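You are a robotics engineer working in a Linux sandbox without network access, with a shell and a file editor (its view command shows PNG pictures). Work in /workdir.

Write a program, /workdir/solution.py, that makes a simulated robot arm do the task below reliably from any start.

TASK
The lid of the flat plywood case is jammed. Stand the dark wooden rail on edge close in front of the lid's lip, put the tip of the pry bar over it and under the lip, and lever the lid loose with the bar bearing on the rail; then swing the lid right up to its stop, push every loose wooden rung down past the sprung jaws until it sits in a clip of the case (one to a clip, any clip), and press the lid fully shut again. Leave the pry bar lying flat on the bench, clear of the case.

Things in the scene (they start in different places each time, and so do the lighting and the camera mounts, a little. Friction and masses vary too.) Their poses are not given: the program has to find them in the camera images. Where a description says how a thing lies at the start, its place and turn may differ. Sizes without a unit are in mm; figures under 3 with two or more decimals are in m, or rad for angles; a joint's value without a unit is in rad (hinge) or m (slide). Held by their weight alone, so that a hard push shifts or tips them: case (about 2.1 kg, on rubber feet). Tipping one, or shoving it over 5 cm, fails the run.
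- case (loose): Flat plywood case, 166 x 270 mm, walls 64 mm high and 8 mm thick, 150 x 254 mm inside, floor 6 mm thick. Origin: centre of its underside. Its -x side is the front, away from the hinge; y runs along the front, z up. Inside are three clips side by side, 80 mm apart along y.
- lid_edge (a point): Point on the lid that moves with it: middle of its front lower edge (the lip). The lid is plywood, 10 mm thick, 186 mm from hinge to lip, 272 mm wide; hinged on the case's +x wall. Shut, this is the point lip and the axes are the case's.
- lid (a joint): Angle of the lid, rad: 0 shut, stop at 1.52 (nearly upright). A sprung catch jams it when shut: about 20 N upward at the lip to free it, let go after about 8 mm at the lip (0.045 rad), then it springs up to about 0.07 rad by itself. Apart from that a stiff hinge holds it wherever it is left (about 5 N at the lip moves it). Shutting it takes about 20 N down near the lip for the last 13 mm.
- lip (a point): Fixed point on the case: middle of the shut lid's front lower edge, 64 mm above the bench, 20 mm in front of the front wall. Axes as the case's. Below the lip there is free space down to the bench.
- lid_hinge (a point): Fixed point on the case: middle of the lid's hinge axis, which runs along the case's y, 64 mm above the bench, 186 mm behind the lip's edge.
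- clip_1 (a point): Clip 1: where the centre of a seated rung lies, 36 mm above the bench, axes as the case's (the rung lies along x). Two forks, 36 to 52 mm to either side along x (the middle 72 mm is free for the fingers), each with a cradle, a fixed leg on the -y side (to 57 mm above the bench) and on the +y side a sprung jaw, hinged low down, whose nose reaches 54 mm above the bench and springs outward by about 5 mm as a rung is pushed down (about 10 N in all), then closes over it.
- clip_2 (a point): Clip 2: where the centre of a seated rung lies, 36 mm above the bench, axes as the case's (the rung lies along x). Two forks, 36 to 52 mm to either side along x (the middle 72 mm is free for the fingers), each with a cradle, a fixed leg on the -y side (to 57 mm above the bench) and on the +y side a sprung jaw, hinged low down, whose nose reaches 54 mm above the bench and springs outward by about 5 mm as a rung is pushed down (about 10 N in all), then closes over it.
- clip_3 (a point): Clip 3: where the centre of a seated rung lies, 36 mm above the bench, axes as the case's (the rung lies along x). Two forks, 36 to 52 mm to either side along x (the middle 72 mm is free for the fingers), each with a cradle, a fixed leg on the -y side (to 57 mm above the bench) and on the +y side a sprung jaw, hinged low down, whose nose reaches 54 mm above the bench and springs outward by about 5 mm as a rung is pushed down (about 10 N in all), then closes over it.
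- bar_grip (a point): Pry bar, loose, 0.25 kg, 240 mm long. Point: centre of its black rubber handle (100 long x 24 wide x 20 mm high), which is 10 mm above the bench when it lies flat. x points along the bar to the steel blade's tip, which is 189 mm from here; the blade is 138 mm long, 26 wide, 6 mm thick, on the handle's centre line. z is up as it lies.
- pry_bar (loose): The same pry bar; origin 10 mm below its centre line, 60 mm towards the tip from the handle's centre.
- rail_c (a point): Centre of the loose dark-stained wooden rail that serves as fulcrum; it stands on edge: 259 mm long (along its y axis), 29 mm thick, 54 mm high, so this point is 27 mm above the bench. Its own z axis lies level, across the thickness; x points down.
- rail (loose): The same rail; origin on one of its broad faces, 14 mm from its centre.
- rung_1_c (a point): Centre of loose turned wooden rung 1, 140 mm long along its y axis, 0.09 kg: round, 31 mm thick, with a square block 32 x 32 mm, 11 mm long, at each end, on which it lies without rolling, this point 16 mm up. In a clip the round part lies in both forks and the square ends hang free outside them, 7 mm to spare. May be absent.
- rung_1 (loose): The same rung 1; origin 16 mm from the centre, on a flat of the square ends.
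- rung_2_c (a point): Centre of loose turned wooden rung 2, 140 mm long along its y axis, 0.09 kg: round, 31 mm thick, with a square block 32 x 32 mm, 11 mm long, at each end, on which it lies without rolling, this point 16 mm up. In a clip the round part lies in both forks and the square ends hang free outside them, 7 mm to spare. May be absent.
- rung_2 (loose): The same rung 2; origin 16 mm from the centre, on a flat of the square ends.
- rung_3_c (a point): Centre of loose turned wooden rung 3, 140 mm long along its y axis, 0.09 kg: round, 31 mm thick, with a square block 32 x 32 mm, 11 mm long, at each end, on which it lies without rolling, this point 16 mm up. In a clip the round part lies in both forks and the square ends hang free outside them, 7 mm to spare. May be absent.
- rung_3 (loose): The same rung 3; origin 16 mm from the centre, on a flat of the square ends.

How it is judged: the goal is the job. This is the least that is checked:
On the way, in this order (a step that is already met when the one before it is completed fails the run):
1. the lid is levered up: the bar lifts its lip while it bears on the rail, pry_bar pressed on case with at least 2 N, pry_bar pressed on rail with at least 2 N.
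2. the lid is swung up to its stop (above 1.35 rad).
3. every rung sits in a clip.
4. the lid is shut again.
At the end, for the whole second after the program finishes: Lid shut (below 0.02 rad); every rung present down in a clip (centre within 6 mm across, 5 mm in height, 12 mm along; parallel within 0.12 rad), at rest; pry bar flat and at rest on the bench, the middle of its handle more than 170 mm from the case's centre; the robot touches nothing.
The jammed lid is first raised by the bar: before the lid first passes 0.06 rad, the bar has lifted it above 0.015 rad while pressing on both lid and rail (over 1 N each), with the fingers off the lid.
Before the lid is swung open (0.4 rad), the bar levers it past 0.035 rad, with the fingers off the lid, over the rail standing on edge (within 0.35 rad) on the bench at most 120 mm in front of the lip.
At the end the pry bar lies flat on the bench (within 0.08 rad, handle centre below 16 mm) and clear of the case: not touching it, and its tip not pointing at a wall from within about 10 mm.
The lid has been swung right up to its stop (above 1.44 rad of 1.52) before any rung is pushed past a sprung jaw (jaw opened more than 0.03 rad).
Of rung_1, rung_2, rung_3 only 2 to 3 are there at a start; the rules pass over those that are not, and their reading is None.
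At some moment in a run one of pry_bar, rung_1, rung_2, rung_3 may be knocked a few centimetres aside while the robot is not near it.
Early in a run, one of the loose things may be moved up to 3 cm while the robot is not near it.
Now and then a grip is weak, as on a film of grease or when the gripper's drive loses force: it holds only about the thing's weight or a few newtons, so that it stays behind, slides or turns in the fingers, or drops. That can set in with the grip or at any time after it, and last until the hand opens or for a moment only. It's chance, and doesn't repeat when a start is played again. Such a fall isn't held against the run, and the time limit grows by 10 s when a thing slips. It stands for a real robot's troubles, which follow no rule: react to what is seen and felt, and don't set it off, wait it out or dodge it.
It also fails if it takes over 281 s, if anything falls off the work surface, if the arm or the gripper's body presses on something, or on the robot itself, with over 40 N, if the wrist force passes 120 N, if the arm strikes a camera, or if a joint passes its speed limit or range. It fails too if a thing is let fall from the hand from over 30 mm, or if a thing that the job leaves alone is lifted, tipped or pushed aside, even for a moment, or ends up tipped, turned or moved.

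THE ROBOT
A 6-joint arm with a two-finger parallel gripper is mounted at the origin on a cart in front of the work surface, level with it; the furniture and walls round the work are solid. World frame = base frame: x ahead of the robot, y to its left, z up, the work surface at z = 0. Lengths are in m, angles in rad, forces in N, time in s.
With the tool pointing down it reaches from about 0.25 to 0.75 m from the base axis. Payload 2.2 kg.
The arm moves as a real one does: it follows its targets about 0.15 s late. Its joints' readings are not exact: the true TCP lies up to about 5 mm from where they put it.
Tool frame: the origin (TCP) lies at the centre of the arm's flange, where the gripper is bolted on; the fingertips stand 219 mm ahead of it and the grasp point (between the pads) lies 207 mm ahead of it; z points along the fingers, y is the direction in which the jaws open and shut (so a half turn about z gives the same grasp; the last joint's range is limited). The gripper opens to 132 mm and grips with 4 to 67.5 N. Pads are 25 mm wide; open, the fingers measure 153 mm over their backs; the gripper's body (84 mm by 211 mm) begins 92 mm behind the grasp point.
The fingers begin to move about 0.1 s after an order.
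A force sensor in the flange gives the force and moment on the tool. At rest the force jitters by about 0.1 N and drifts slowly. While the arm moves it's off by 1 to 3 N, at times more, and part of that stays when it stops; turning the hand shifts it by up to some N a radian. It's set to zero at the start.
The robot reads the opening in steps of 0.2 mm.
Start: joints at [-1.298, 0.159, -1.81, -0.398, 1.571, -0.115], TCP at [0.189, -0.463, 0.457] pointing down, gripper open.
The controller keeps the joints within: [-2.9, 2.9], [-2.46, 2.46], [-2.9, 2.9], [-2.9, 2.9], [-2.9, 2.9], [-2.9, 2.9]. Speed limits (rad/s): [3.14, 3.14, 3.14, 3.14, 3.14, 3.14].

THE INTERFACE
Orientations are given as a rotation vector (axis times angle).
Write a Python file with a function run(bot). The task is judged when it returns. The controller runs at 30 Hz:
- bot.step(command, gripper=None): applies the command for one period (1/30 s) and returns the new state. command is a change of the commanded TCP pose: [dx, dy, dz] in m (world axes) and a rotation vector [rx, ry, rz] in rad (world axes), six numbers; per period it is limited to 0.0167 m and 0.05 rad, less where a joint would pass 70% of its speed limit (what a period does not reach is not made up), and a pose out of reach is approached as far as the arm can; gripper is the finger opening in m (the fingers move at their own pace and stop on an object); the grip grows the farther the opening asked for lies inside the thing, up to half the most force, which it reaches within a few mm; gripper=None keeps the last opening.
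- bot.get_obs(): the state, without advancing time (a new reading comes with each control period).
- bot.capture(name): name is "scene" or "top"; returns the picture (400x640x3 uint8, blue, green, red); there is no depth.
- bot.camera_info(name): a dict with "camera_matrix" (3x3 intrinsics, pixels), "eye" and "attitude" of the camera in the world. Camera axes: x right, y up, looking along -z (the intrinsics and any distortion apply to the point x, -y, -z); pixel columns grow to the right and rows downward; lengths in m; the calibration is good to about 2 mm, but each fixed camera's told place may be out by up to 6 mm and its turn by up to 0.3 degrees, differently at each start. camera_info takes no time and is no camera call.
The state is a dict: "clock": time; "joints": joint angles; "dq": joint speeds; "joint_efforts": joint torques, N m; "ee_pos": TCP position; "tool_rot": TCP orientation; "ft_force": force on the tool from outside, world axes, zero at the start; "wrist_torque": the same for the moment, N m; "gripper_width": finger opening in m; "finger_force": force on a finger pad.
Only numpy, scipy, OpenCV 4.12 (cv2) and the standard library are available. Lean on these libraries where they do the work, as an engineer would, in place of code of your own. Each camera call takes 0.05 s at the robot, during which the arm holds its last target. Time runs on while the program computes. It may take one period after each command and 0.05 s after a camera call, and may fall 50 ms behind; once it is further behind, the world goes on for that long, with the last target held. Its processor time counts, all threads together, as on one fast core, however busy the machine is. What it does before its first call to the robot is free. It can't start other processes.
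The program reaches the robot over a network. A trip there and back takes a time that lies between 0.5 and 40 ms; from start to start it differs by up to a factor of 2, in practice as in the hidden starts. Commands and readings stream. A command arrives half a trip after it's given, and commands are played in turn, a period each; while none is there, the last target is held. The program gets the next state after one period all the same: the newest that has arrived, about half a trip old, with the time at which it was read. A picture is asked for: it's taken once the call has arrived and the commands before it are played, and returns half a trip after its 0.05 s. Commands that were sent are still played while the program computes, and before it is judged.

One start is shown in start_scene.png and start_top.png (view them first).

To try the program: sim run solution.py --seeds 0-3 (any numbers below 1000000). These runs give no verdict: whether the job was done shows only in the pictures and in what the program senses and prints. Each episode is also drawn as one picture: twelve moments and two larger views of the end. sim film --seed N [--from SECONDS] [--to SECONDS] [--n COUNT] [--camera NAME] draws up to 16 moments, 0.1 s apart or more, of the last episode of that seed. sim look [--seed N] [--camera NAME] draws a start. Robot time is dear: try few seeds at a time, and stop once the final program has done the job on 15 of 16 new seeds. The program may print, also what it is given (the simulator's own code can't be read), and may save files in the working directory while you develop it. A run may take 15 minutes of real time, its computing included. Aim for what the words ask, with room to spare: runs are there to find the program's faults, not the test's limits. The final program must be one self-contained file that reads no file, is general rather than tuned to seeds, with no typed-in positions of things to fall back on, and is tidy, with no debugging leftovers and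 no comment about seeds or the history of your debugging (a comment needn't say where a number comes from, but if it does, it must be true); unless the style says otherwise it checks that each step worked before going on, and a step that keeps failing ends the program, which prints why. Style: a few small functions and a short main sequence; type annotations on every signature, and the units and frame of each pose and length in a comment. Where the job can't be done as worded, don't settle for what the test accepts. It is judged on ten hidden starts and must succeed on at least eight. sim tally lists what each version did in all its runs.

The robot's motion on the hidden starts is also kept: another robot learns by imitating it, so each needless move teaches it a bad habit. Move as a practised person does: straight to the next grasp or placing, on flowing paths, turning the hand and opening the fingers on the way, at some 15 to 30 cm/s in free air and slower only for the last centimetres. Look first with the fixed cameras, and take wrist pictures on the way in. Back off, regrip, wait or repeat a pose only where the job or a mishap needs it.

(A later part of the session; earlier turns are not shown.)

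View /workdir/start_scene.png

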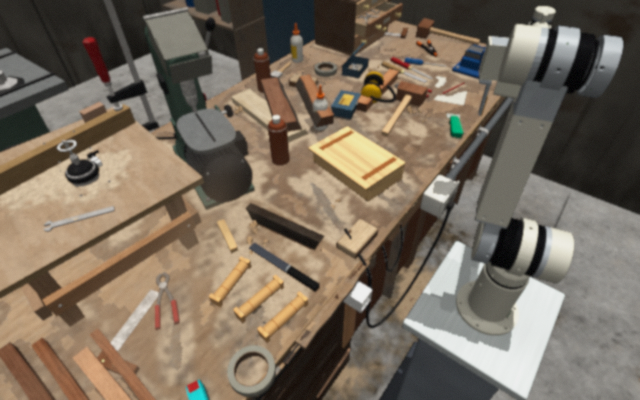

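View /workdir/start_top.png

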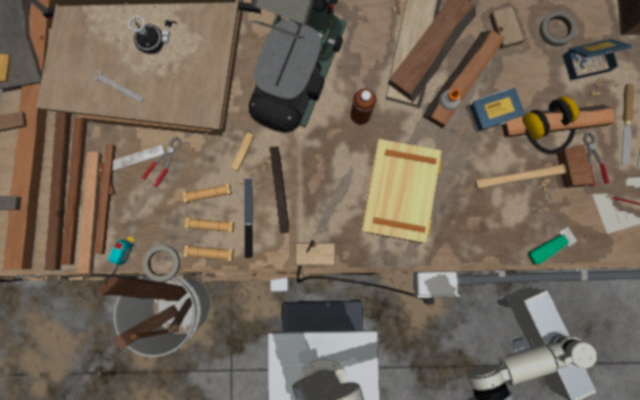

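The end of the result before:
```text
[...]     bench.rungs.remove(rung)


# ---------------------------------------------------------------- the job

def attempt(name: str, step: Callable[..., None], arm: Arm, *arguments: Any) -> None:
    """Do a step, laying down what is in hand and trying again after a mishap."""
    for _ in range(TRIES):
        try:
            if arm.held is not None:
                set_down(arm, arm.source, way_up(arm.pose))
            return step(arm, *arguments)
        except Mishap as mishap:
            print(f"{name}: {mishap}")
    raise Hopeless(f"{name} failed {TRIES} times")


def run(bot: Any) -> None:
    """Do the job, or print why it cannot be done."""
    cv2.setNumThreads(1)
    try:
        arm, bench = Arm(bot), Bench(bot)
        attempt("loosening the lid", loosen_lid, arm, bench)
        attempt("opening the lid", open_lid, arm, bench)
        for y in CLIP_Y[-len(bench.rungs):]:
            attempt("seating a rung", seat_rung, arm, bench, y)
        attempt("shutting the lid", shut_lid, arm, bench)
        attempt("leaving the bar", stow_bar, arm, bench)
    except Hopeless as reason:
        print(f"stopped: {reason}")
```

View /workdir/pics/part_65_909.png

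```bash
cd /workdir && sed -n 292,650p solution.py
```

```bash
cd /workdir && sed -n 650,1010p solution.py
```

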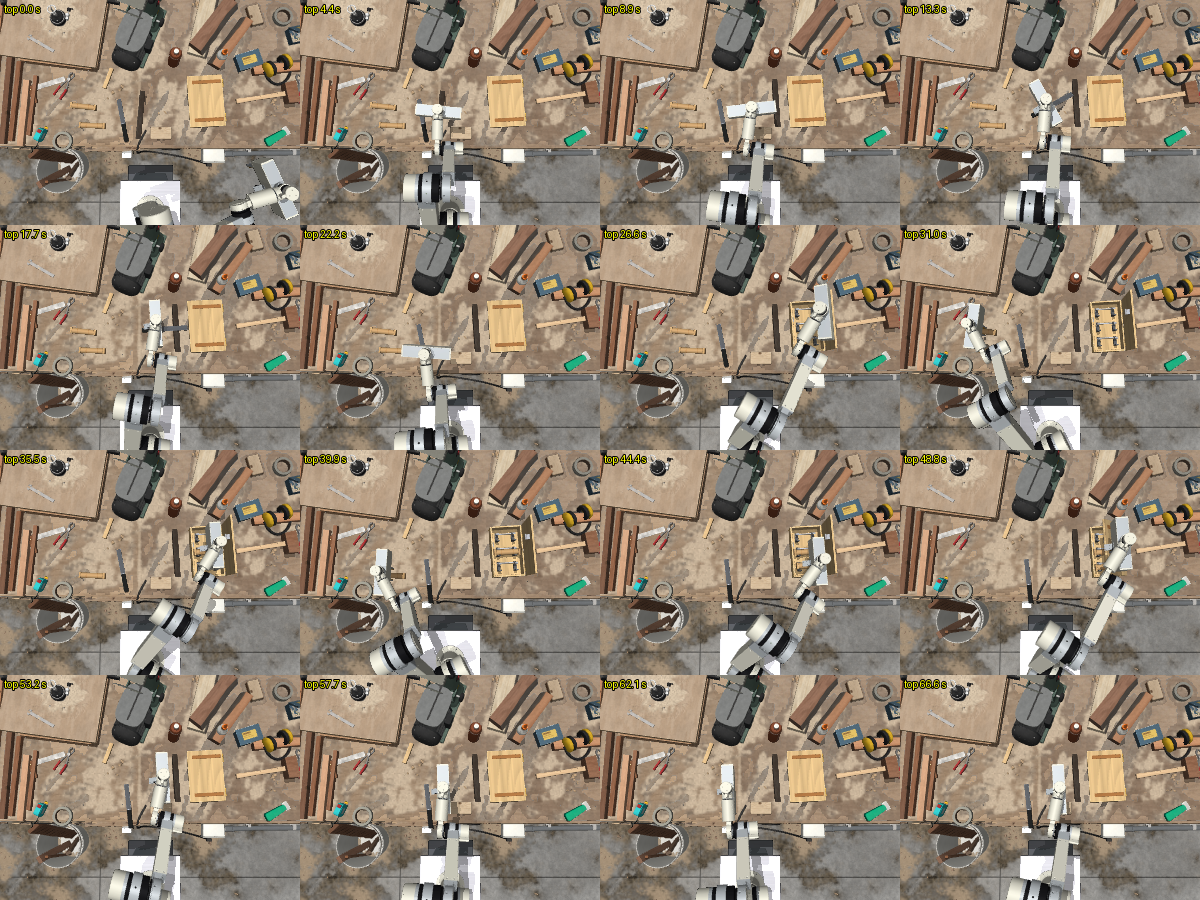

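```text
                share = (1.5 + (length - 3) * (np.arange(count) + 0.5) / count) / length
                points.append(part[first] + share[:, None] * (part[last] - part[first]))
                normals.append(np.tile(normal, (count, 1)))
                owners.append(np.full(count, owner))
    points, normals, owners = np.vstack(points), np.vstack(normals), np.concatenate(owners)
    beside = view.project(to_world(points, spot)) + 0.7 * normals
    free = points[:, 0] > shape.seen_from
    for owner, (outward, limits) in enumerate(hulls):
        free &= (owners == owner) | np.any(beside @ outward.T > limits, 1)
    return points[free], normals[free], owners[free]


@dataclass
class Sighting:
    """A shape fitted to the edges in one picture."""
    spot: Array
    sides: float  # share of its sides that lies on an edge
    ends: float  # the same for its ends
    pixels: Array  # where those edges lie
    normals: Array
    strengths: Array
    on_end: Array  # which of them bound the thing lengthwise

    def likeness(self) -> float:
        """How well the whole outline fits, from 0 to 1."""
        return (2 * self.sides + self.ends) / 3


def snap(view: View, cue: str, pixels: Array, normals: Array, reach: float) -> tuple[Array, Array]:
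    """Offsets (pixels) and strengths of the edges next to an outline, once it is slid as a whole to suit them."""
    span = np.ceil(1.5 * reach + 2.5)
    steps = np.arange(-span, span + 0.01, 0.25)
    falls = view.edges(cue, pixels, normals, span)
    moves = np.array(list(itertools.product(np.arange(-reach, reach + 0.01, 0.5), repeat=2))) @ normals.T
    met = np.clip(falls[np.arange(len(falls)), np.rint(4 * (moves + span - 0.3)).astype(int)], 0, None)
    falls = falls * (np.abs(steps - moves[np.sqrt(met).sum(1).argmax(), :, None]) < 2.5)
    strengths = falls.max(1)
    crest = np.clip(falls - 0.7 * strengths[:, None], 0, None) * (np.abs(steps - steps[falls.argmax(1), None]) < 1.6)
    return crest @ steps / (crest.sum(1) + 1e-9), strengths


def fit(view: View, shape: Shape, guess: Array, reach: float = 5.0) -> Sighting:
    """Pull a shape's silhouette onto the edges within `reach` pixels of a guessed spot."""
    spot = np.array(guess, float)
    for span in (reach, 1.5, 1.0):
        points, normals, _ = outline(view, shape, spot)
        pixels = view.project(to_world(points, spot))
        offsets, strengths = snap(view, shape.cue, pixels, normals, span)
        nudged = np.array([view.project(to_world(points, spot + nudge)) for nudge in np.eye(3) * 1e-4])
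        slopes = np.sum((nudged - pixels) * normals, 2).T / 1e-4
        jacobian = np.c_[slopes, np.ones(len(points))]  # last: blur shrinks the whole outline
        typical = max(np.percentile(strengths, 65), 0.02)
        weights = trust = np.clip(strengths / typical, 0, 1) ** 2
        for _ in range(6):
            weighted = jacobian.T * weights
            change = np.linalg.solve(weighted @ jacobian + np.diag([1, 1, 1e-2, 1e-3]), weighted @ offsets)
            misses = offsets - jacobian @ change
            weights = trust / (1 + (misses / 0.5) ** 2)
        spot += change[:3]
    lengthwise, crosswise = np.abs(jacobian[:, :2] @ turn(spot[2])[:2, :2]).T
    on_end = lengthwise > crosswise
    good = (np.abs(misses + change[3] + 0.3) < 0.8) & (strengths > 0.3 * typical)
    sides, ends = (good[group].sum() / max(group.sum(), 1) for group in (~on_end, on_end))
    return Sighting(spot, sides, ends, pixels + normals * offsets[:, None], normals, strengths, on_end)


def find_case(top: View, share: float = 0.45) -> Array | None:
    """Spot of the shut case, whose lip faces the middle of the bench, if a share of its outline shows."""
    shape = lid_shape(0.0)
    for middle in search([top], shape.cue, shape.size, shape.height, 0.008)[:2]:
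        middle[2] = nearest_turn(middle[2], np.copysign(np.pi / 2, middle[1] - WORK_CENTRE[1]))
        seen = fit(top, shape, shifted(middle, -shape.middle))
        if min(seen.sides, seen.ends) > share:
            return seen.spot
    return None


def is_steel(top: View, spot: Array, z: float) -> bool:
    """Whether a good part of the long thing at a spot, at height z (m), has the colour of steel."""
    return bool(np.percentile(top.plan("steel", spot, z, np.array([0.1, 0.004]), 0.004)[0], 70) > -0.09)


def find_bar(top: View) -> Array | None:
    """Spot of the pry bar; its black handle tells which way it points and where it lies lengthwise."""
    handle = np.r_[np.ones(10) / 20, -np.ones(96) / 96, np.ones(10) / 20]  # light, dark, light, in mm cells
    for middle in search([top], BAR.cue, BAR.size, BAR.height, 0.004)[:4]:
        axis = shifted(fit(top, BAR, shifted(middle, -BAR.middle)).spot, BAR.middle)
        light = top.plan("light", axis, 2 * BAR_Z, np.array([0.16, 0.004]), 0.001)[0].mean(0)
        match = np.convolve(light, handle, "valid")
        along = (match.argmax() - (len(match) - 1) / 2) / 1000
        spot = shifted(axis, along, 0.0, np.pi * (along > 0))
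        seen = fit(top, BAR, spot, 1.5)
        if seen.likeness() > 0.8 and abs(abs(along) - BAR.middle) < 0.025 and is_steel(top, axis, BAR_Z):
            return shifted(seen.spot, to_thing(spot, seen.spot)[0])
    return None


def find_rail(top: View) -> Array | None:
    """Spot of the rail, if it stands on edge."""
    for middle in search([top], RAIL.cue, RAIL.size, RAIL.height, 0.004)[:4]:
        seen = fit(top, RAIL, middle)
        if seen.sides > 0.68 and seen.ends > 0.25 and not is_steel(top, seen.spot, RAIL_HIGH):
            return seen.spot
    return None


def find_sticks(top: View, case: Array) -> list[Sighting]:
    """The pale sticks of about a rung's size outside the case, each fitted as a rung."""
    middles = search([top], RUNG.cue, RUNG.size, RUNG.height, 0.004)
    seen = [fit(top, RUNG, middle) for middle in middles if np.any(2 * np.abs(to_thing(middle, case)) > CASE_SIZE)]
    return [one for one in seen if np.median(one.strengths) > 0.09]


def is_rung(from_above: Sighting, from_aside: Sighting) -> bool:
    """Whether a stick has a rung's outline in both cameras."""
    return (from_above.likeness() + from_aside.likeness()) / 2 > 0.8


def find_arrival(before: View, after: View, centre: Array, half: Array) -> Array | None:
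    """Spot of a rung that has come to lie within `half` (m) of `centre` between two pictures, on whatever ground."""
    change = sum(np.minimum(np.abs(after.cues[cue] - before.cues[cue]) / scale, 1.0)
                 for cue, scale in (("yellow", 0.1), ("red", 0.05), ("light", 0.3)))
    after.cues["change"] = cv2.GaussianBlur(change, (0, 0), 1.0)
    for spot in search([after], "change", RUNG.size, FALLEN_Z, 0.004, centre=centre, half=half)[:1]:
        plan, _ = after.plan("change", spot, FALLEN_Z, np.array([0.05, 0.008]), 0.004)
        if plan.mean() > 1.0:
            return spot
    return None


def lid_angle(views: list[View], spot: Array, shape_at: Callable[[float], Shape], angles: Array) -> tuple[float, float]:
    """Which of the angles puts the lid's outline on the strongest edges, and their strength."""
    scores = np.zeros(len(angles))
    for (index, angle), view in itertools.product(enumerate(angles), views):
        shape = shape_at(angle)
        points, normals, owners = outline(view, shape, spot)
        lid = owners == len(shape.parts) - 1
        falls = view.edges("wood", view.project(to_world(points[lid], spot)), normals[lid])
        scores[index] += np.clip(falls, 0, 0.5).mean()
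    return float(angles[scores.argmax()]), float(scores.max())


# ---------------------------------------------------------------- what is where

class Calibration:
    """Offset (m) from where the top camera sees a thing to where the robot reads it: a shift, a stretch and a turn."""

    def __init__(self) -> None:
        self.terms = np.zeros(4)
        self.spread = np.diag([0.006, 0.006, 0.005, 0.005]) ** 2
        self.bench_z = 0.0  # the robot's reading of the bench top, m

    @staticmethod
    def slopes(xy: Array) -> Array:
        """How the offset at a place (m, world) depends on the four terms."""
        x, y = xy[:2] - WORK_CENTRE
        return np.array([[1, 0, x, -y], [0, 1, y, x]])

    def offset(self, xy: Array) -> Array:
        """The offset at a place (m, world)."""
        return self.slopes(xy) @ self.terms

    def learn(self, seen: Array, read: Array, yaw: float, noise: float = 0.0007) -> None:
        """Take in that a place seen (m) is read (m) elsewhere, along one direction; wild values are ignored."""
        direction = turn(yaw)[:2, 0]
        row = direction @ self.slopes(seen)
        surprise = direction @ (read[:2] - seen[:2]) - row @ self.terms
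        variance = row @ self.spread @ row + noise ** 2
        if abs(surprise) < 0.003 + 4 * np.sqrt(variance):
            gain = self.spread @ row / variance
            self.terms = self.terms + gain * surprise
            self.spread = self.spread - np.outer(gain, row @ self.spread)


@dataclass(eq=False)
class Thing:
    """A loose thing and what is known of it."""
    name: str
    shape: Shape
    spot: Array
    mark: Sighting | None  # its edges in the scene camera, for a quick glance; None once the robot has moved it
    strayed: bool = False  # whether a last glance has missed it; such a glance is trusted only once
    hold: float = 0.0  # where it is gripped, m along its x axis
    home: Array | None = None  # a free spot to lay it on, about where it was first taken
    let_go: Array | None = None  # the pose in which it was set down, until the camera has been calibrated by it
    before: View | None = None  # the top camera's picture when it was taken

    def footprint(self) -> tuple[Array, tuple[float, float]]:
        """Centre spot and size (m) of its outline."""
        return shifted(self.spot, self.shape.middle), self.shape.size


class Bench:
    """What the cameras have shown of the work."""

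    def __init__(self, bot: Any) -> None:
        self.bot = bot
        self.scene_shift = np.zeros(3)  # m, world: makes the scene camera agree with the top one at the case
        top, side = self.view("top"), (bot.capture("scene"), bot.camera_info("scene"))
        case = find_case(top)
        if case is None:
            raise Hopeless("the case is not in sight")
        self.case, self.lid = case, 0.0  # its spot and the lid's angle
        self.scene_shift[:2] = case[:2] - fit(View(*side, np.zeros(3)), lid_shape(0.0), case, 7.0).spot[:2]
        scene = View(*side, self.scene_shift)
        self.rail = self.noted("rail", RAIL, find_rail(top), scene)
        self.bar = self.noted("pry bar", BAR, find_bar(top), scene)
        sticks = [(seen, self.noted("rung", RUNG, seen.spot, scene)) for seen in find_sticks(top, case)]
        self.rungs = [stick for seen, stick in sticks if is_rung(seen, stick.mark)]
        if len(self.rungs) not in (2, 3):
            raise Hopeless(f"{len(self.rungs)} rungs are in sight, not two or three")
        self.strays = [stick.spot for _, stick in sticks if stick not in self.rungs]  # spots of other sticks
        self.offcut = search([top, scene], "light", OFFCUT_SIZE, OFFCUT_HIGH, 0.003, border_score,
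                             np.array([WORK_CENTRE[0], (case[1] + self.bar.spot[1]) / 2]), np.array([0.19, 0.12]))[0]
        self.calibration = Calibration()
        for seen, aside in ((case, case), (self.rungs[0].spot, self.rungs[0].mark.spot)):
            for yaw in (0.0, np.pi / 2):  # until the robot knows better, the truth lies midway between the cameras
                self.calibration.learn(seen, (seen[:2] + aside[:2] - self.scene_shift[:2]) / 2, yaw, 0.005)

    def view(self, name: str) -> View:
        """A fresh picture from a camera."""
        return View(self.bot.capture(name), self.bot.camera_info(name), self.scene_shift * (name == "scene"))

    @staticmethod
    def noted(name: str, shape: Shape, spot: Array | None, scene: View) -> Thing:
        """A thing found from above, with its edges in the scene camera."""
        if spot is None:
            raise Hopeless(f"the {name} is not in sight")
        return Thing(name, shape, spot, fit(scene, shape, spot, 3.0))

    def still_there(self, *things: Thing) -> bool:
        """Whether a glance shows the things' edges where they were; the hand may hide some of them."""
        if any(thing.mark is None for thing in things):
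            return False
        scene = self.view("scene")
        for cue, mark in ((thing.shape.cue, thing.mark) for thing in things):
            kept = scene.edges(cue, mark.pixels, mark.normals)[:, 0] > 0.45 * mark.strengths
            if kept[~mark.on_end].mean() < 0.35 or kept[mark.on_end].mean() < 0.25:
                return False
        return True

    def find_again(self, thing: Thing) -> bool:
        """Look for a thing from above and note its new spot; False if it is not in sight."""
        top, scene = self.view("top"), self.view("scene")
        if thing.shape is RUNG:
            others = self.strays + [other.spot for other in self.rungs if other is not thing]
            spots = [seen.spot for seen in find_sticks(top, self.case)
                     if all(np.linalg.norm(seen.spot[:2] - other[:2]) > 0.012 for other in others)
                     and (seen.likeness() > 0.86 or is_rung(seen, fit(scene, RUNG, seen.spot, 3.0)))]
            spot = min(spots, key=lambda one: np.linalg.norm(one[:2] - thing.spot[:2]), default=None)
        else:
            spot = find_rail(top) if thing.shape is RAIL else find_bar(top)
        if spot is not None:
            thing.spot, thing.mark = spot, fit(scene, thing.shape, spot, 3.0)
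        return spot is not None

    def follow_case(self, top: View) -> bool:
        """Note the case's new spot if it has moved, and tell whether it has."""
        is_open = self.lid > LID_STOP / 2
        seen = fit(top, open_case_shape(self.lid) if is_open else lid_shape(self.lid), self.case, 6.0)
        spot = seen.spot if min(seen.sides, seen.ends) > 0.55 else None if is_open else find_case(top, 0.62)
        doubt = 0.0035 if self.lid > 0 else 0.0015  # m
        moved = spot is not None and bool(np.linalg.norm((spot - self.case) * [1, 1, 0.15]) > doubt)
        self.case = spot if moved else self.case
        return moved

    def follow_rail(self, top: View) -> bool:
        """Note the rail's spot, near where it is thought to stand; False if it is not seen standing there."""
        seen = fit(top, RAIL, self.rail.spot)
        if seen.sides > 0.4 and seen.ends > 0.15:
            self.rail.spot = seen.spot
            self.calibrate_by(self.rail)
            return True
        return False

    def calibrate_by(self, thing: Thing) -> None:
        """Learn from a thing just seen, which the fingers centred sideways as they set it down."""
        if thing.let_go is not None:
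            self.calibration.learn(shifted(thing.spot, thing.hold), thing.let_go, thing.spot[2] + np.pi / 2)
            thing.let_go = None

    def look_at_lid(self) -> None:
        """Measure the angle of the nearly shut lid."""
        views, angles = [self.view("top"), self.view("scene")], np.arange(-0.015, 0.1, 0.015)
        self.lid = lid_angle(views, self.case, lid_shape, angles)[0]
        if self.follow_case(views[0]):
            self.lid = lid_angle(views, self.case, lid_shape, angles)[0]

    def look_at_open_lid(self, top: View) -> None:
        """Measure the angle of the lid, which ought to stand upright."""
        angle, strength = lid_angle([top], self.case, open_case_shape, np.arange(1.3, 1.59, 0.02))
        if strength < 0.09:
            angle, _ = lid_angle([top], self.case, lid_shape, np.arange(0.06, 1.3, 0.03))
        self.lid = min(angle, LID_STOP)

    def obstacles(self, thing: Thing) -> list[tuple[Array, tuple[float, float]]]:
        """Footprints of all the loose things on the bench but one."""
        return ([(self.offcut, OFFCUT_SIZE)] + [(spot, STICK_SIZE) for spot in self.strays]
                + [other.footprint() for other in [self.rail, self.bar] + self.rungs if other is not thing])

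    def is_propped(self, thing: Thing) -> bool:
        """Whether a thing lies partly on another."""
        others = self.obstacles(thing) + [(self.case, CASE_SIZE)]
        return any(gap(*thing.footprint(), *other) < -0.008 for other in others)

    def room(self, thing: Thing, hold: float, width: float) -> Array:
        """Room (m, up to 0.04) for a finger to the left and right of a thing of a width (m), `hold` (m) along it."""
        x, y, side = np.meshgrid(hold + np.array([-1.2, 0, 1.2]) * PAD_HALF, width / 2 + np.arange(40) / 1000, (1, -1))
        lanes = to_world(np.stack([x, side * y, 0 * x], -1), thing.spot)
        free = np.all([np.any(np.abs(to_thing(lanes, spot)) > np.array(size) / 2, -1)
                       for spot, size in self.obstacles(thing)], (0, 2))
        return np.cumprod(free, 0).sum(0) / 1000

    def pose(self, spot: Array, point: Any, heading: float = 0.0, pitch: float = 0.0) -> Array:
        """The pose at a point (m) of a thing's frame, with a heading in that frame."""
        seen = to_world(point, spot)
        read = seen + np.r_[self.calibration.offset(seen), self.calibration.bench_z]
        return np.r_[read, spot[2] + heading, pitch, 0.0]

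    def seen_at(self, pose: Array) -> Array:
        """The spot at which the top camera would see a thing lying under a pose."""
        return np.r_[pose[:2] - self.calibration.offset(pose), pose[3]]


# ---------------------------------------------------------------- the arm

class Arm:
    """Smooth motion of the grasp point, watched by the force sensor."""

    def __init__(self, bot: Any) -> None:
        self.bot = bot
        self.state = bot.get_obs()
        self.pose = np.zeros(6)  # the commanded pose
        self.pose = self.reading()
        self.fingers: float | None = None  # the commanded opening, m
        self.held: float | None = None  # width of the thing in the fingers, m
        self.source = self.pose  # the pose in which that thing can be laid down again
        self.forces = [np.array(self.state["ft_force"])] * 45  # the latest forces on the tool, world axes

    def reading(self) -> Array:
        """The pose that the joints report."""
        tool = Rotation.from_rotvec(self.state["tool_rot"])
        roll, pitch, heading = tool.as_euler("xyz")
        return np.r_[self.state["ee_pos"] + tool.apply([0, 0, GRASP_DEPTH]),
                     nearest_turn(heading, self.pose[3], 2 * np.pi), pitch, nearest_turn(roll, 0.0)]

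    def force(self) -> Array:
        """The force on the tool, world axes, with the sensor's wandering offset still in it."""
        return np.mean(self.forces[-2:], 0)

    def steady_force(self, periods: int = 12) -> Array:
        """The usual force over the last periods, without the very latest."""
        return np.median(self.forces[-periods:-3], 0)

    def jolt(self, periods: int = 12) -> Array:
        """The force that has set in just now, world axes."""
        return self.forces[-1] - self.steady_force(periods)

    def step(self, pose: Array) -> None:
```

```text
    def step(self, pose: Array) -> None:
        """Command a pose for one period."""
        change = np.r_[flange(pose) - flange(self.pose), (attitude(pose) * attitude(self.pose).inv()).as_rotvec()]
        self.state = self.bot.step(change, gripper=self.fingers)
        self.pose = np.array(pose)
        self.forces = self.forces[1:] + [np.array(self.state["ft_force"])]
        if self.held is not None and self.state["gripper_width"] < self.held - 0.006:
            self.held = None
            raise Slipped("the thing slipped out of the fingers")

    def plan(self, legs: list[Leg], blend: float = 0.4) -> Array:
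        """One pose per period along straight legs, whose corners and ends are rounded over `blend` seconds."""
        poses, times = [self.pose], [0.0]
        for pose, speed in legs:
            way = pose - poses[-1]
            times.append(times[-1] + max(np.linalg.norm(way[:3]) / speed, np.linalg.norm(way[3:]) / 1.3,
                                         np.linalg.norm(flange(pose) - flange(poses[-1])) / 0.34, 1e-4))
            poses.append(pose)
        window = np.hanning(round(blend / DT) + 2)[1:-1]
        ticks = np.arange(2 - len(window), times[-1] / DT + len(window)) * DT
        return np.array([np.convolve(np.interp(ticks, times, column), window / window.sum(), "valid")
                         for column in np.array(poses).T]).T

    def follow(self, path: Array, until: Callable[[], bool] = lambda: False, bump: float = 15.0) -> bool:
        """Follow a path; True if `until` cut it short. A sudden force beyond `bump` against it is a mishap."""
        for pose in path:
            way = (pose - self.pose)[:3]
            self.step(pose)
            if until():
                self.halt()
                return True
            if self.jolt(45) @ way < 0 and min(np.linalg.norm(self.jolt(periods)) for periods in (12, 45)) > bump:
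                self.halt()
                raise Mishap("the hand bumped into something")
        return False

    def move(self, legs: list[Leg], until: Callable[[], bool] = lambda: False, bump: float = 15.0) -> bool:
        """Plan and follow legs."""
        return self.follow(self.plan(legs), until, bump)

    def touches(self, below: float, force: float) -> Callable[[], bool]:
        """A test for meeting something underneath, once the grasp point is below a height (m)."""
        return lambda: self.pose[2] < below and self.jolt()[2] > force

    def halt(self) -> None:
        """Take back the way that the arm has yet to go, so that it presses no harder."""
        goal, start = np.r_[self.reading()[:3], self.pose[3:]], self.pose
        for pose in np.linspace(start, goal, int(np.linalg.norm(goal - start) / 0.01) + 2)[1:]:
            self.step(pose)

    def pause(self, seconds: float) -> None:
        """Hold the pose while the arm or the fingers catch up."""
        for _ in range(round(seconds / DT)):
            self.step(self.pose)

    def close_on(self, width: float) -> None:
        """Start to close the fingers on a thing of this width (m)."""
        self.fingers = width - 0.010
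        self.step(self.pose)

    def confirm_grip(self, width: float) -> None:
        """Wait until the fingers hold a thing of this width (m) firmly."""
        for _ in range(18):
            if abs(self.state["gripper_width"] - width) < 0.004 and self.state["finger_force"] > 10:
                self.held, self.source = width, at_height(self.pose, self.reading()[2])
                return
            self.step(self.pose)
        self.release(width + 0.018)
        raise Mishap("the fingers got no firm hold")

    def release(self, opening: float) -> None:
        """Open the fingers to an opening (m) and wait until they have let go."""
        self.held, self.fingers = None, opening
        for _ in range(15):
            self.step(self.pose)
            if self.state["gripper_width"] > opening - 0.005:
                return


def flange(pose: Array) -> Array:
    """Where the flange is (m, world) in a pose."""
    return backed(pose, [0, 0, GRASP_DEPTH])[:3]


def inboard(pose: Array, length: float = 0.0) -> Array:
    """The pose, drawn in so that the gripper and a thing sticking out `length` (m) ahead stay off the furniture."""
    c, s = np.cos(pose[3]), np.sin(pose[3])
    extent = max(BODY_HALF[0] * abs(c) + BODY_HALF[1] * abs(s), length * c)
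    limit = FURNITURE_X - extent if pose[1] > FURNITURE_Y else np.inf
    return np.r_[min(pose[0], limit), pose[1:]]


def across(start: Array, goal: Array, length: float = 0.0) -> list[Leg]:
    """Legs from one pose to another, straight unless the furniture is in the way."""
    return [(inboard(pose, length), FAST) for pose in np.linspace(start, goal, 7)[1:-1]] + [(goal, FAST)]


def way_up(pose: Array) -> list[Leg]:
    """Legs from a pose up to cruising height, first along the fingers and clear of the furniture."""
    if pose[2] >= CRUISE:
        return [(pose, BRISK)]
    up = at_height(backed(pose, [0, 0, CRUISE - pose[2]]), CRUISE)
    return [(backed(pose, [0, 0, min(0.035, CRUISE - pose[2])]), BRISK), (inboard(up), BRISK)]


def way_down(pose: Array) -> list[Leg]:
    """Legs from cruising height down to a pose, the way up backwards; the first leg's pose is where they begin."""
    (near, _), (hover, _) = way_up(pose)
    return [(hover, FAST), (near, BRISK), (pose, SLOW)]


def way_to(arm: Arm, legs: list[Leg], length: float = 0.0) -> list[Leg]:
    """Legs up from the present pose and across to the first of some further legs, then those."""
    up = way_up(arm.pose)
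    return up + across(up[-1][0], legs[0][0], length) + legs[1:]


def passing(path: Array, pose: Array) -> int:
    """The period in which a path comes nearest to a pose."""
    return int(np.linalg.norm(path[:, :3] - pose[:3], axis=1).argmin())


def travel(arm: Arm, legs: list[Leg], opening: float, blend: float = 0.4) -> Array:
    """Rise from the present pose and start the fingers towards an opening (m); returns the rest of the path."""
    path = arm.plan(way_to(arm, legs), blend)
    risen = passing(path, way_up(arm.pose)[-1][0])
    arm.follow(path[:risen])
    arm.fingers = opening
    return path[risen:]


def locate(arm: Arm, bench: Bench, thing: Thing) -> bool:
    """Make sure of a thing's spot, moving the arm out of the picture only if it has to; False if it is not found."""
    if bench.still_there(thing) or bench.find_again(thing):
        return True
    y = max(arm.pose[1] + 0.28, 0.24) if arm.pose[1] < 0.13 else min(arm.pose[1] - 0.28, 0.0)
    arm.move(way_to(arm, [(np.r_[0.47, y, 0.13, arm.pose[3], 0, 0], FAST)]))
    arm.pause(0.2)
    return bench.find_again(thing)


def straddle(room: Array, width: float, play: float) -> tuple[float, float]:
    """How far left of a thing to centre the fingers, and their opening (m): each has `play` or half its spare room."""
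    left, right = np.minimum((room - FINGER) / 2, play)
    return (left - right) / 2, width + left + right


def reach(arm: Arm, bench: Bench, thing: Thing, way_in: list[Leg], opening: float, until: Callable[[], bool]) -> bool:
    """Come down on a thing with the fingers at an opening (m), after a last glance where the way turns downward."""
    path = travel(arm, way_in, opening)
    corner = passing(path, way_in[0][0])
    arm.follow(path[:corner])
    if not thing.strayed and not bench.still_there(thing):
        thing.mark, thing.strayed = None, True
        raise Mishap(f"the {thing.name} has moved")
    return arm.follow(path[corner:], until)


def set_down(arm: Arm, pose: Array, way_out: list[Leg], length: float = 0.0) -> None:
    """Leave by `way_out`, lower the held thing, which sticks out `length` (m), until it rests at a pose, and let go."""
    hover, near, _ = way_down(pose)
    legs = way_out + across(way_out[-1][0], hover[0], length) + [near, (backed(pose, [0, 0, 0.004]), SLOW)]
    arm.move(legs + [(backed(pose, [0, 0, -0.002]), FEEL)], arm.touches(pose[2] + 0.035, 8.0))
    arm.release(arm.held + 0.016)


# ---------------------------------------------------------------- the rail

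def rail_place(bench: Bench) -> Array:
    """The spot for the rail: before the middle of the lip, slid along it and skewed as far as the offcut requires."""
    def cost(spot: Array, slide: float, skew: float) -> float:
        """How poor a spot is, slid (m) and skewed (rad) from the best; 1 or more rules it out."""
        room = gap(spot, RAIL.size, bench.offcut, OFFCUT_SIZE)
        near, far = sorted(shifted(spot, end)[0] for end in (-RAIL.size[0] / 2, RAIL.size[0] / 2))
        return (abs(slide) + 2 * max(abs(slide) - 0.07, 0) + 0.3 * abs(skew) + (room < 0.006)
                + 2 * max(0.024 - room, 0) + 4 * max(0.015 - room, 0)
                + 2 * max(BENCH_X[0] - near, 0) + 10 * max(far - BENCH_X[1], 0))

    middle = shifted(bench.case, LIP_X - RAIL_GAP - RAIL_THICK / 2, 0.0, np.pi / 2)
    options = [(shifted(shifted(middle, 0, 0, skew), slide), slide, skew)
               for slide in np.arange(-0.12, 0.121, 0.01) for skew in (0.0, -0.07, 0.07, -0.14, 0.14)]
    best = min(options, key=lambda option: cost(*option))
    if cost(*best) >= 1:
        raise Hopeless("a stray block lies where the rail would have to stand")
    return best[0]


def rail_face(bench: Bench, y: float) -> float:
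    """Case-frame x (m) of the rail's face towards the case, at a case-frame y (m)."""
    x0, y0 = to_thing(bench.rail.spot, bench.case)
    return x0 + (y - y0) / np.tan(bench.rail.spot[2] - bench.case[2]) + RAIL_THICK / 2


def pry_place(bench: Bench) -> float:
    """Case-frame y (m) at which to work the lid: near the middle, on the rail, with room for hand and handle."""
    slide, obstacles = to_thing(bench.rail.spot, bench.case)[1], bench.obstacles(bench.bar)

    def cost(y: float) -> float:
        """How poor a case-frame y (m) is."""
        hand = bench.pose(bench.case, [LIP_X - 0.185, y, 0])
        room = min(gap(shifted(bench.case, LIP_X - 0.17, y), (0.12, 0.03), *other) for other in obstacles)
        return (abs(y) + 3 * max(0.015 - room, 0) + 4 * (hand[0] - inboard(hand)[0])
                + 10 * max(abs(y - slide) - 0.085, 0))

    return min(np.arange(-0.09, 0.0901, 0.01), key=cost)


def rail_ready(bench: Bench) -> bool:
    """Whether the rail stands where it can serve as the fulcrum and leaves room for the fingers under the lip."""
    skew = nearest_turn(bench.rail.spot[2] - bench.case[2] - np.pi / 2, 0.0)
    if abs(skew) > 0.18 or abs(to_thing(bench.rail.spot, bench.case)[1]) > 0.135:
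        return False
    return -0.010 < LIP_X - rail_face(bench, pry_place(bench)) - RAIL_GAP < 0.014


def rail_way(arm: Arm, bench: Bench, place: Array) -> list[Leg] | None:
    """Legs that take the held rail just above the bench, round the offcut, to over a pose; None if there are none."""
    obstacles = bench.obstacles(bench.rail)

    def room(pose: Array) -> Array:
        """The rail's clearance (m) from each obstacle in a pose."""
        return np.array([gap(bench.seen_at(pose), RAIL.size, *other) for other in obstacles])

    start, goal = (at_height(pose, place[2] + 0.008) for pose in (arm.pose, place))
    needed = np.clip(np.minimum(room(start), room(goal)) - 0.002, 0.010, 0.015)
    for x in np.arange(BENCH_X[1] - RAIL.size[0] / 2, min(start[0], goal[0]) - 0.015, -0.015)[::-1]:
        bends = [np.r_[max(pose[0], x), pose[1:]] for pose in np.linspace(start, goal, 8)[[1, -2]]]
        legs = [(start, SLOW)] + [(pose, 0.2) for pose in bends + [goal]]
        if all(np.all(room(pose) >= needed) for pose in arm.plan(legs)[::2]):
            return legs
    return None


def stand_rail(arm: Arm, bench: Bench) -> None:
    """Carry the rail on edge to its place before the lip, low if there is room, so that a slip cannot topple it."""
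    rail = bench.rail
    rail_place(bench)  # gives up before the rail is touched if there is no room
    rail.spot[2] = nearest_turn(rail.spot[2], bench.case[2] + np.pi / 2)
    grasp = bench.pose(rail.spot, [0, 0, 0.033])
    reach(arm, bench, rail, [(at_height(grasp, 0.12), FAST)] + way_down(grasp)[1:], 0.062, lambda: False)
    arm.close_on(RAIL_THICK)
    bench.follow_case(bench.view("top"))
    arm.confirm_grip(RAIL_THICK)
    base = arm.source[2]
    place = at_height(bench.pose(rail_place(bench), [0, 0, 0]), base)
    legs = rail_way(arm, bench, place)
    if legs is None:  # over the offcut; straight up first, so that a rail that stays behind is left standing
        arm.move([(at_height(grasp, base + 0.04), BRISK)])
        legs = [(at_height(place, base + 0.04), 0.2)]
    arm.move(legs + [(at_height(place, base + 0.004), SLOW), (at_height(place, base - 0.005), FEEL)],
             arm.touches(base + 0.0035, 5.0))
    arm.release(0.058)
    rail.spot, rail.mark, rail.let_go = bench.seen_at(arm.reading()), None, arm.reading()


# ---------------------------------------------------------------- the pry bar

def bar_place(bench: Bench, spot: Array) -> Array:
    """The spot at which to lay the bar down: at or next to a given one, with some room round it."""
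    def room(place: Array) -> float:
        """The bar's clearance (m) at a spot, as far as it matters."""
        return min(0.015, *(gap(shifted(place, BAR.middle), BAR.size, *other) for other in bench.obstacles(bench.bar)))

    return max((shifted(spot, x, y) for x in (0.0, -0.012) for y in (0.0, -0.008, 0.008)), key=room)


def take_bar(arm: Arm, bench: Bench) -> None:
    """Start to grip the bar's handle just above the bench, whose height the fingertips feel."""
    bar = bench.bar
    bar.spot[2] = nearest_turn(bar.spot[2], 0.0, 2 * np.pi)
    bar.hold = max(BAR_HOLDS, key=lambda hold: min(*bench.room(bar, hold, HANDLE_WIDE), FINGER_ROOM))
    aside, opening = straddle(bench.room(bar, bar.hold, HANDLE_WIDE), HANDLE_WIDE, 0.014)
    low = bench.pose(bar.spot, [bar.hold, aside, FINGERTIP])
    way_in = way_down(at_height(low, low[2] + 0.007)) + [(at_height(low, low[2] - 0.009), FEEL)]
    felt = reach(arm, bench, bar, way_in, opening, arm.touches(low[2] + 0.015, 4.0))
    if not felt or abs(arm.pose[2] - FINGERTIP) > 0.008:
        raise Mishap("the fingers did not reach the bench beside the bar")
    bench.calibration.bench_z = arm.pose[2] - FINGERTIP
    bar.home = bar_place(bench, shifted(bar.spot, 0.0, aside)) if bar.home is None else bar.home
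    arm.step(at_height(low, arm.pose[2] + 0.0025))
    arm.close_on(HANDLE_WIDE)


def lay_bar(arm: Arm, bench: Bench) -> None:
    """Draw the held bar back from the lip and lay it on its free spot."""
    bar, length = bench.bar, BAR_TIP - bench.bar.hold
    tip = to_thing(shifted(bench.seen_at(arm.pose), length), bench.case)
    level = np.r_[arm.pose[:2], max(arm.pose[2], arm.source[2] + RAIL_HIGH), arm.pose[3], 0, 0]
    back = backed(level, [np.clip(tip[0] - LIP_X + 0.03, 0, 0.05), 0, 0.002])
    home = at_height(bench.pose(bar.home, [bar.hold, 0, 0]), arm.source[2])
    set_down(arm, home, [(level, 0.1), (back, 0.12), (at_height(back, max(back[2], CRUISE)), BRISK)], length)
    bar.spot, bar.mark, bar.let_go = shifted(bench.seen_at(arm.reading()), -bar.hold), None, arm.reading()


def stow_bar(arm: Arm, bench: Bench) -> None:
    """See to it that the bar lies on the bare bench, away from the case."""
    if not locate(arm, bench, bench.bar):
        raise Mishap("the pry bar is not in sight")
    bar = bench.bar
    from_case, from_home = (np.linalg.norm(bar.spot[:2] - spot[:2]) for spot in (bench.case, bar.home))
    if (from_case < 0.19 or gap(*bar.footprint(), bench.case, CASE_SIZE) < 0.05
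            or (from_home > 0.015 and bench.is_propped(bar))):
        take_bar(arm, bench)
        arm.confirm_grip(HANDLE_WIDE)
        lay_bar(arm, bench)
        arm.move(way_up(arm.pose))


@dataclass
class Lever:
    """The held bar over the rail, at a y (m) of the case's frame."""
    bench: Bench
    y: float
    under: float  # tool z of the blade's underside, m from the grasp point
    length: float  # from the grasp point to the tip, m

    def edge(self, pitch: float) -> float:
        """Case-frame x (m) of the rail's edge on which the blade rests at a pitch."""
        return rail_face(self.bench, self.y) - RAIL_THICK * (pitch < 0)

    def pose(self, tip: float, pitch: float, lift: float) -> Array:
        """The pose with the blade `lift` (m) over the rail and, were it level, its tip at case-frame x = `tip` (m)."""
        edge = self.edge(pitch)
        rest = self.bench.pose(self.bench.case, [edge, self.y, RAIL_HIGH + lift], pitch=pitch)
        return backed(rest, [self.length - (tip - edge), 0, self.under])


def sight_blade(arm: Arm, bench: Bench, lever: Lever) -> None:
    """Measure how far the held blade sticks out; where it shows sideways calibrates the camera."""
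    top, hand, length = bench.view("top"), arm.reading(), lever.length
    corners = box((length - 0.085, length), 0.013, (lever.under - BLADE_THICK, lever.under))
    blade = attitude(np.r_[0, 0, 0, 0, hand[4:]]).apply(corners) + [0, 0, hand[2] - bench.calibration.bench_z]
    expected = bench.seen_at(hand)
    seen = fit(top, Shape("steel", (blade,), BAR.size, 0.0, RIM_Z, length - 0.075), expected, 6.0)
    faint = any(not group.any() or np.median(seen.strengths[group]) < 0.05 for group in (seen.on_end, ~seen.on_end))
    if faint or abs(seen.spot[2] - expected[2]) > 0.1:
        raise Mishap("the blade is not where the hand should hold it")
    middle = length - 0.035  # of the part in view, m from the grasp point
    bench.calibration.learn(shifted(seen.spot, middle), shifted(hand[[0, 1, 3]], middle), hand[3] + np.pi / 2)
    lever.length += to_thing(shifted(seen.spot, length), shifted(expected, length))[0]
    bench.bar.hold = BAR_TIP - lever.length
    bench.follow_case(top)
    if not rail_ready(bench):
        raise Mishap("the case has moved away from the rail")


def insert_bar(arm: Arm, bench: Bench) -> Lever:
    """Bring the held bar, tip dipped, over the rail and slide the tip under the lip."""
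    under = arm.source[2] - bench.calibration.bench_z - BAR_Z + BLADE_THICK / 2
    lever = Lever(bench, pry_place(bench), under, BAR_TIP - bench.bar.hold)
    ready = lever.pose((lever.edge(BAR_DIP) + LIP_X) / 2, BAR_DIP, 0.006)
    arm.move(way_to(arm, [(at_height(ready, CRUISE + 0.012), FAST), (ready, 0.1)], lever.length))
    arm.pause(0.15)
    sight_blade(arm, bench, lever)
    before, under_lip = (lever.pose(LIP_X + bite, BAR_DIP, 0.002) for bite in (-0.010, BAR_BITE))
    if arm.move([(before, SLOW), (under_lip, 0.045)], lambda: -arm.jolt() @ turn(bench.case[2])[:, 0] > 5):
        raise Mishap("the blade did not get under the lip")
    return lever


def bear_down(arm: Arm, lever: Lever) -> None:
```

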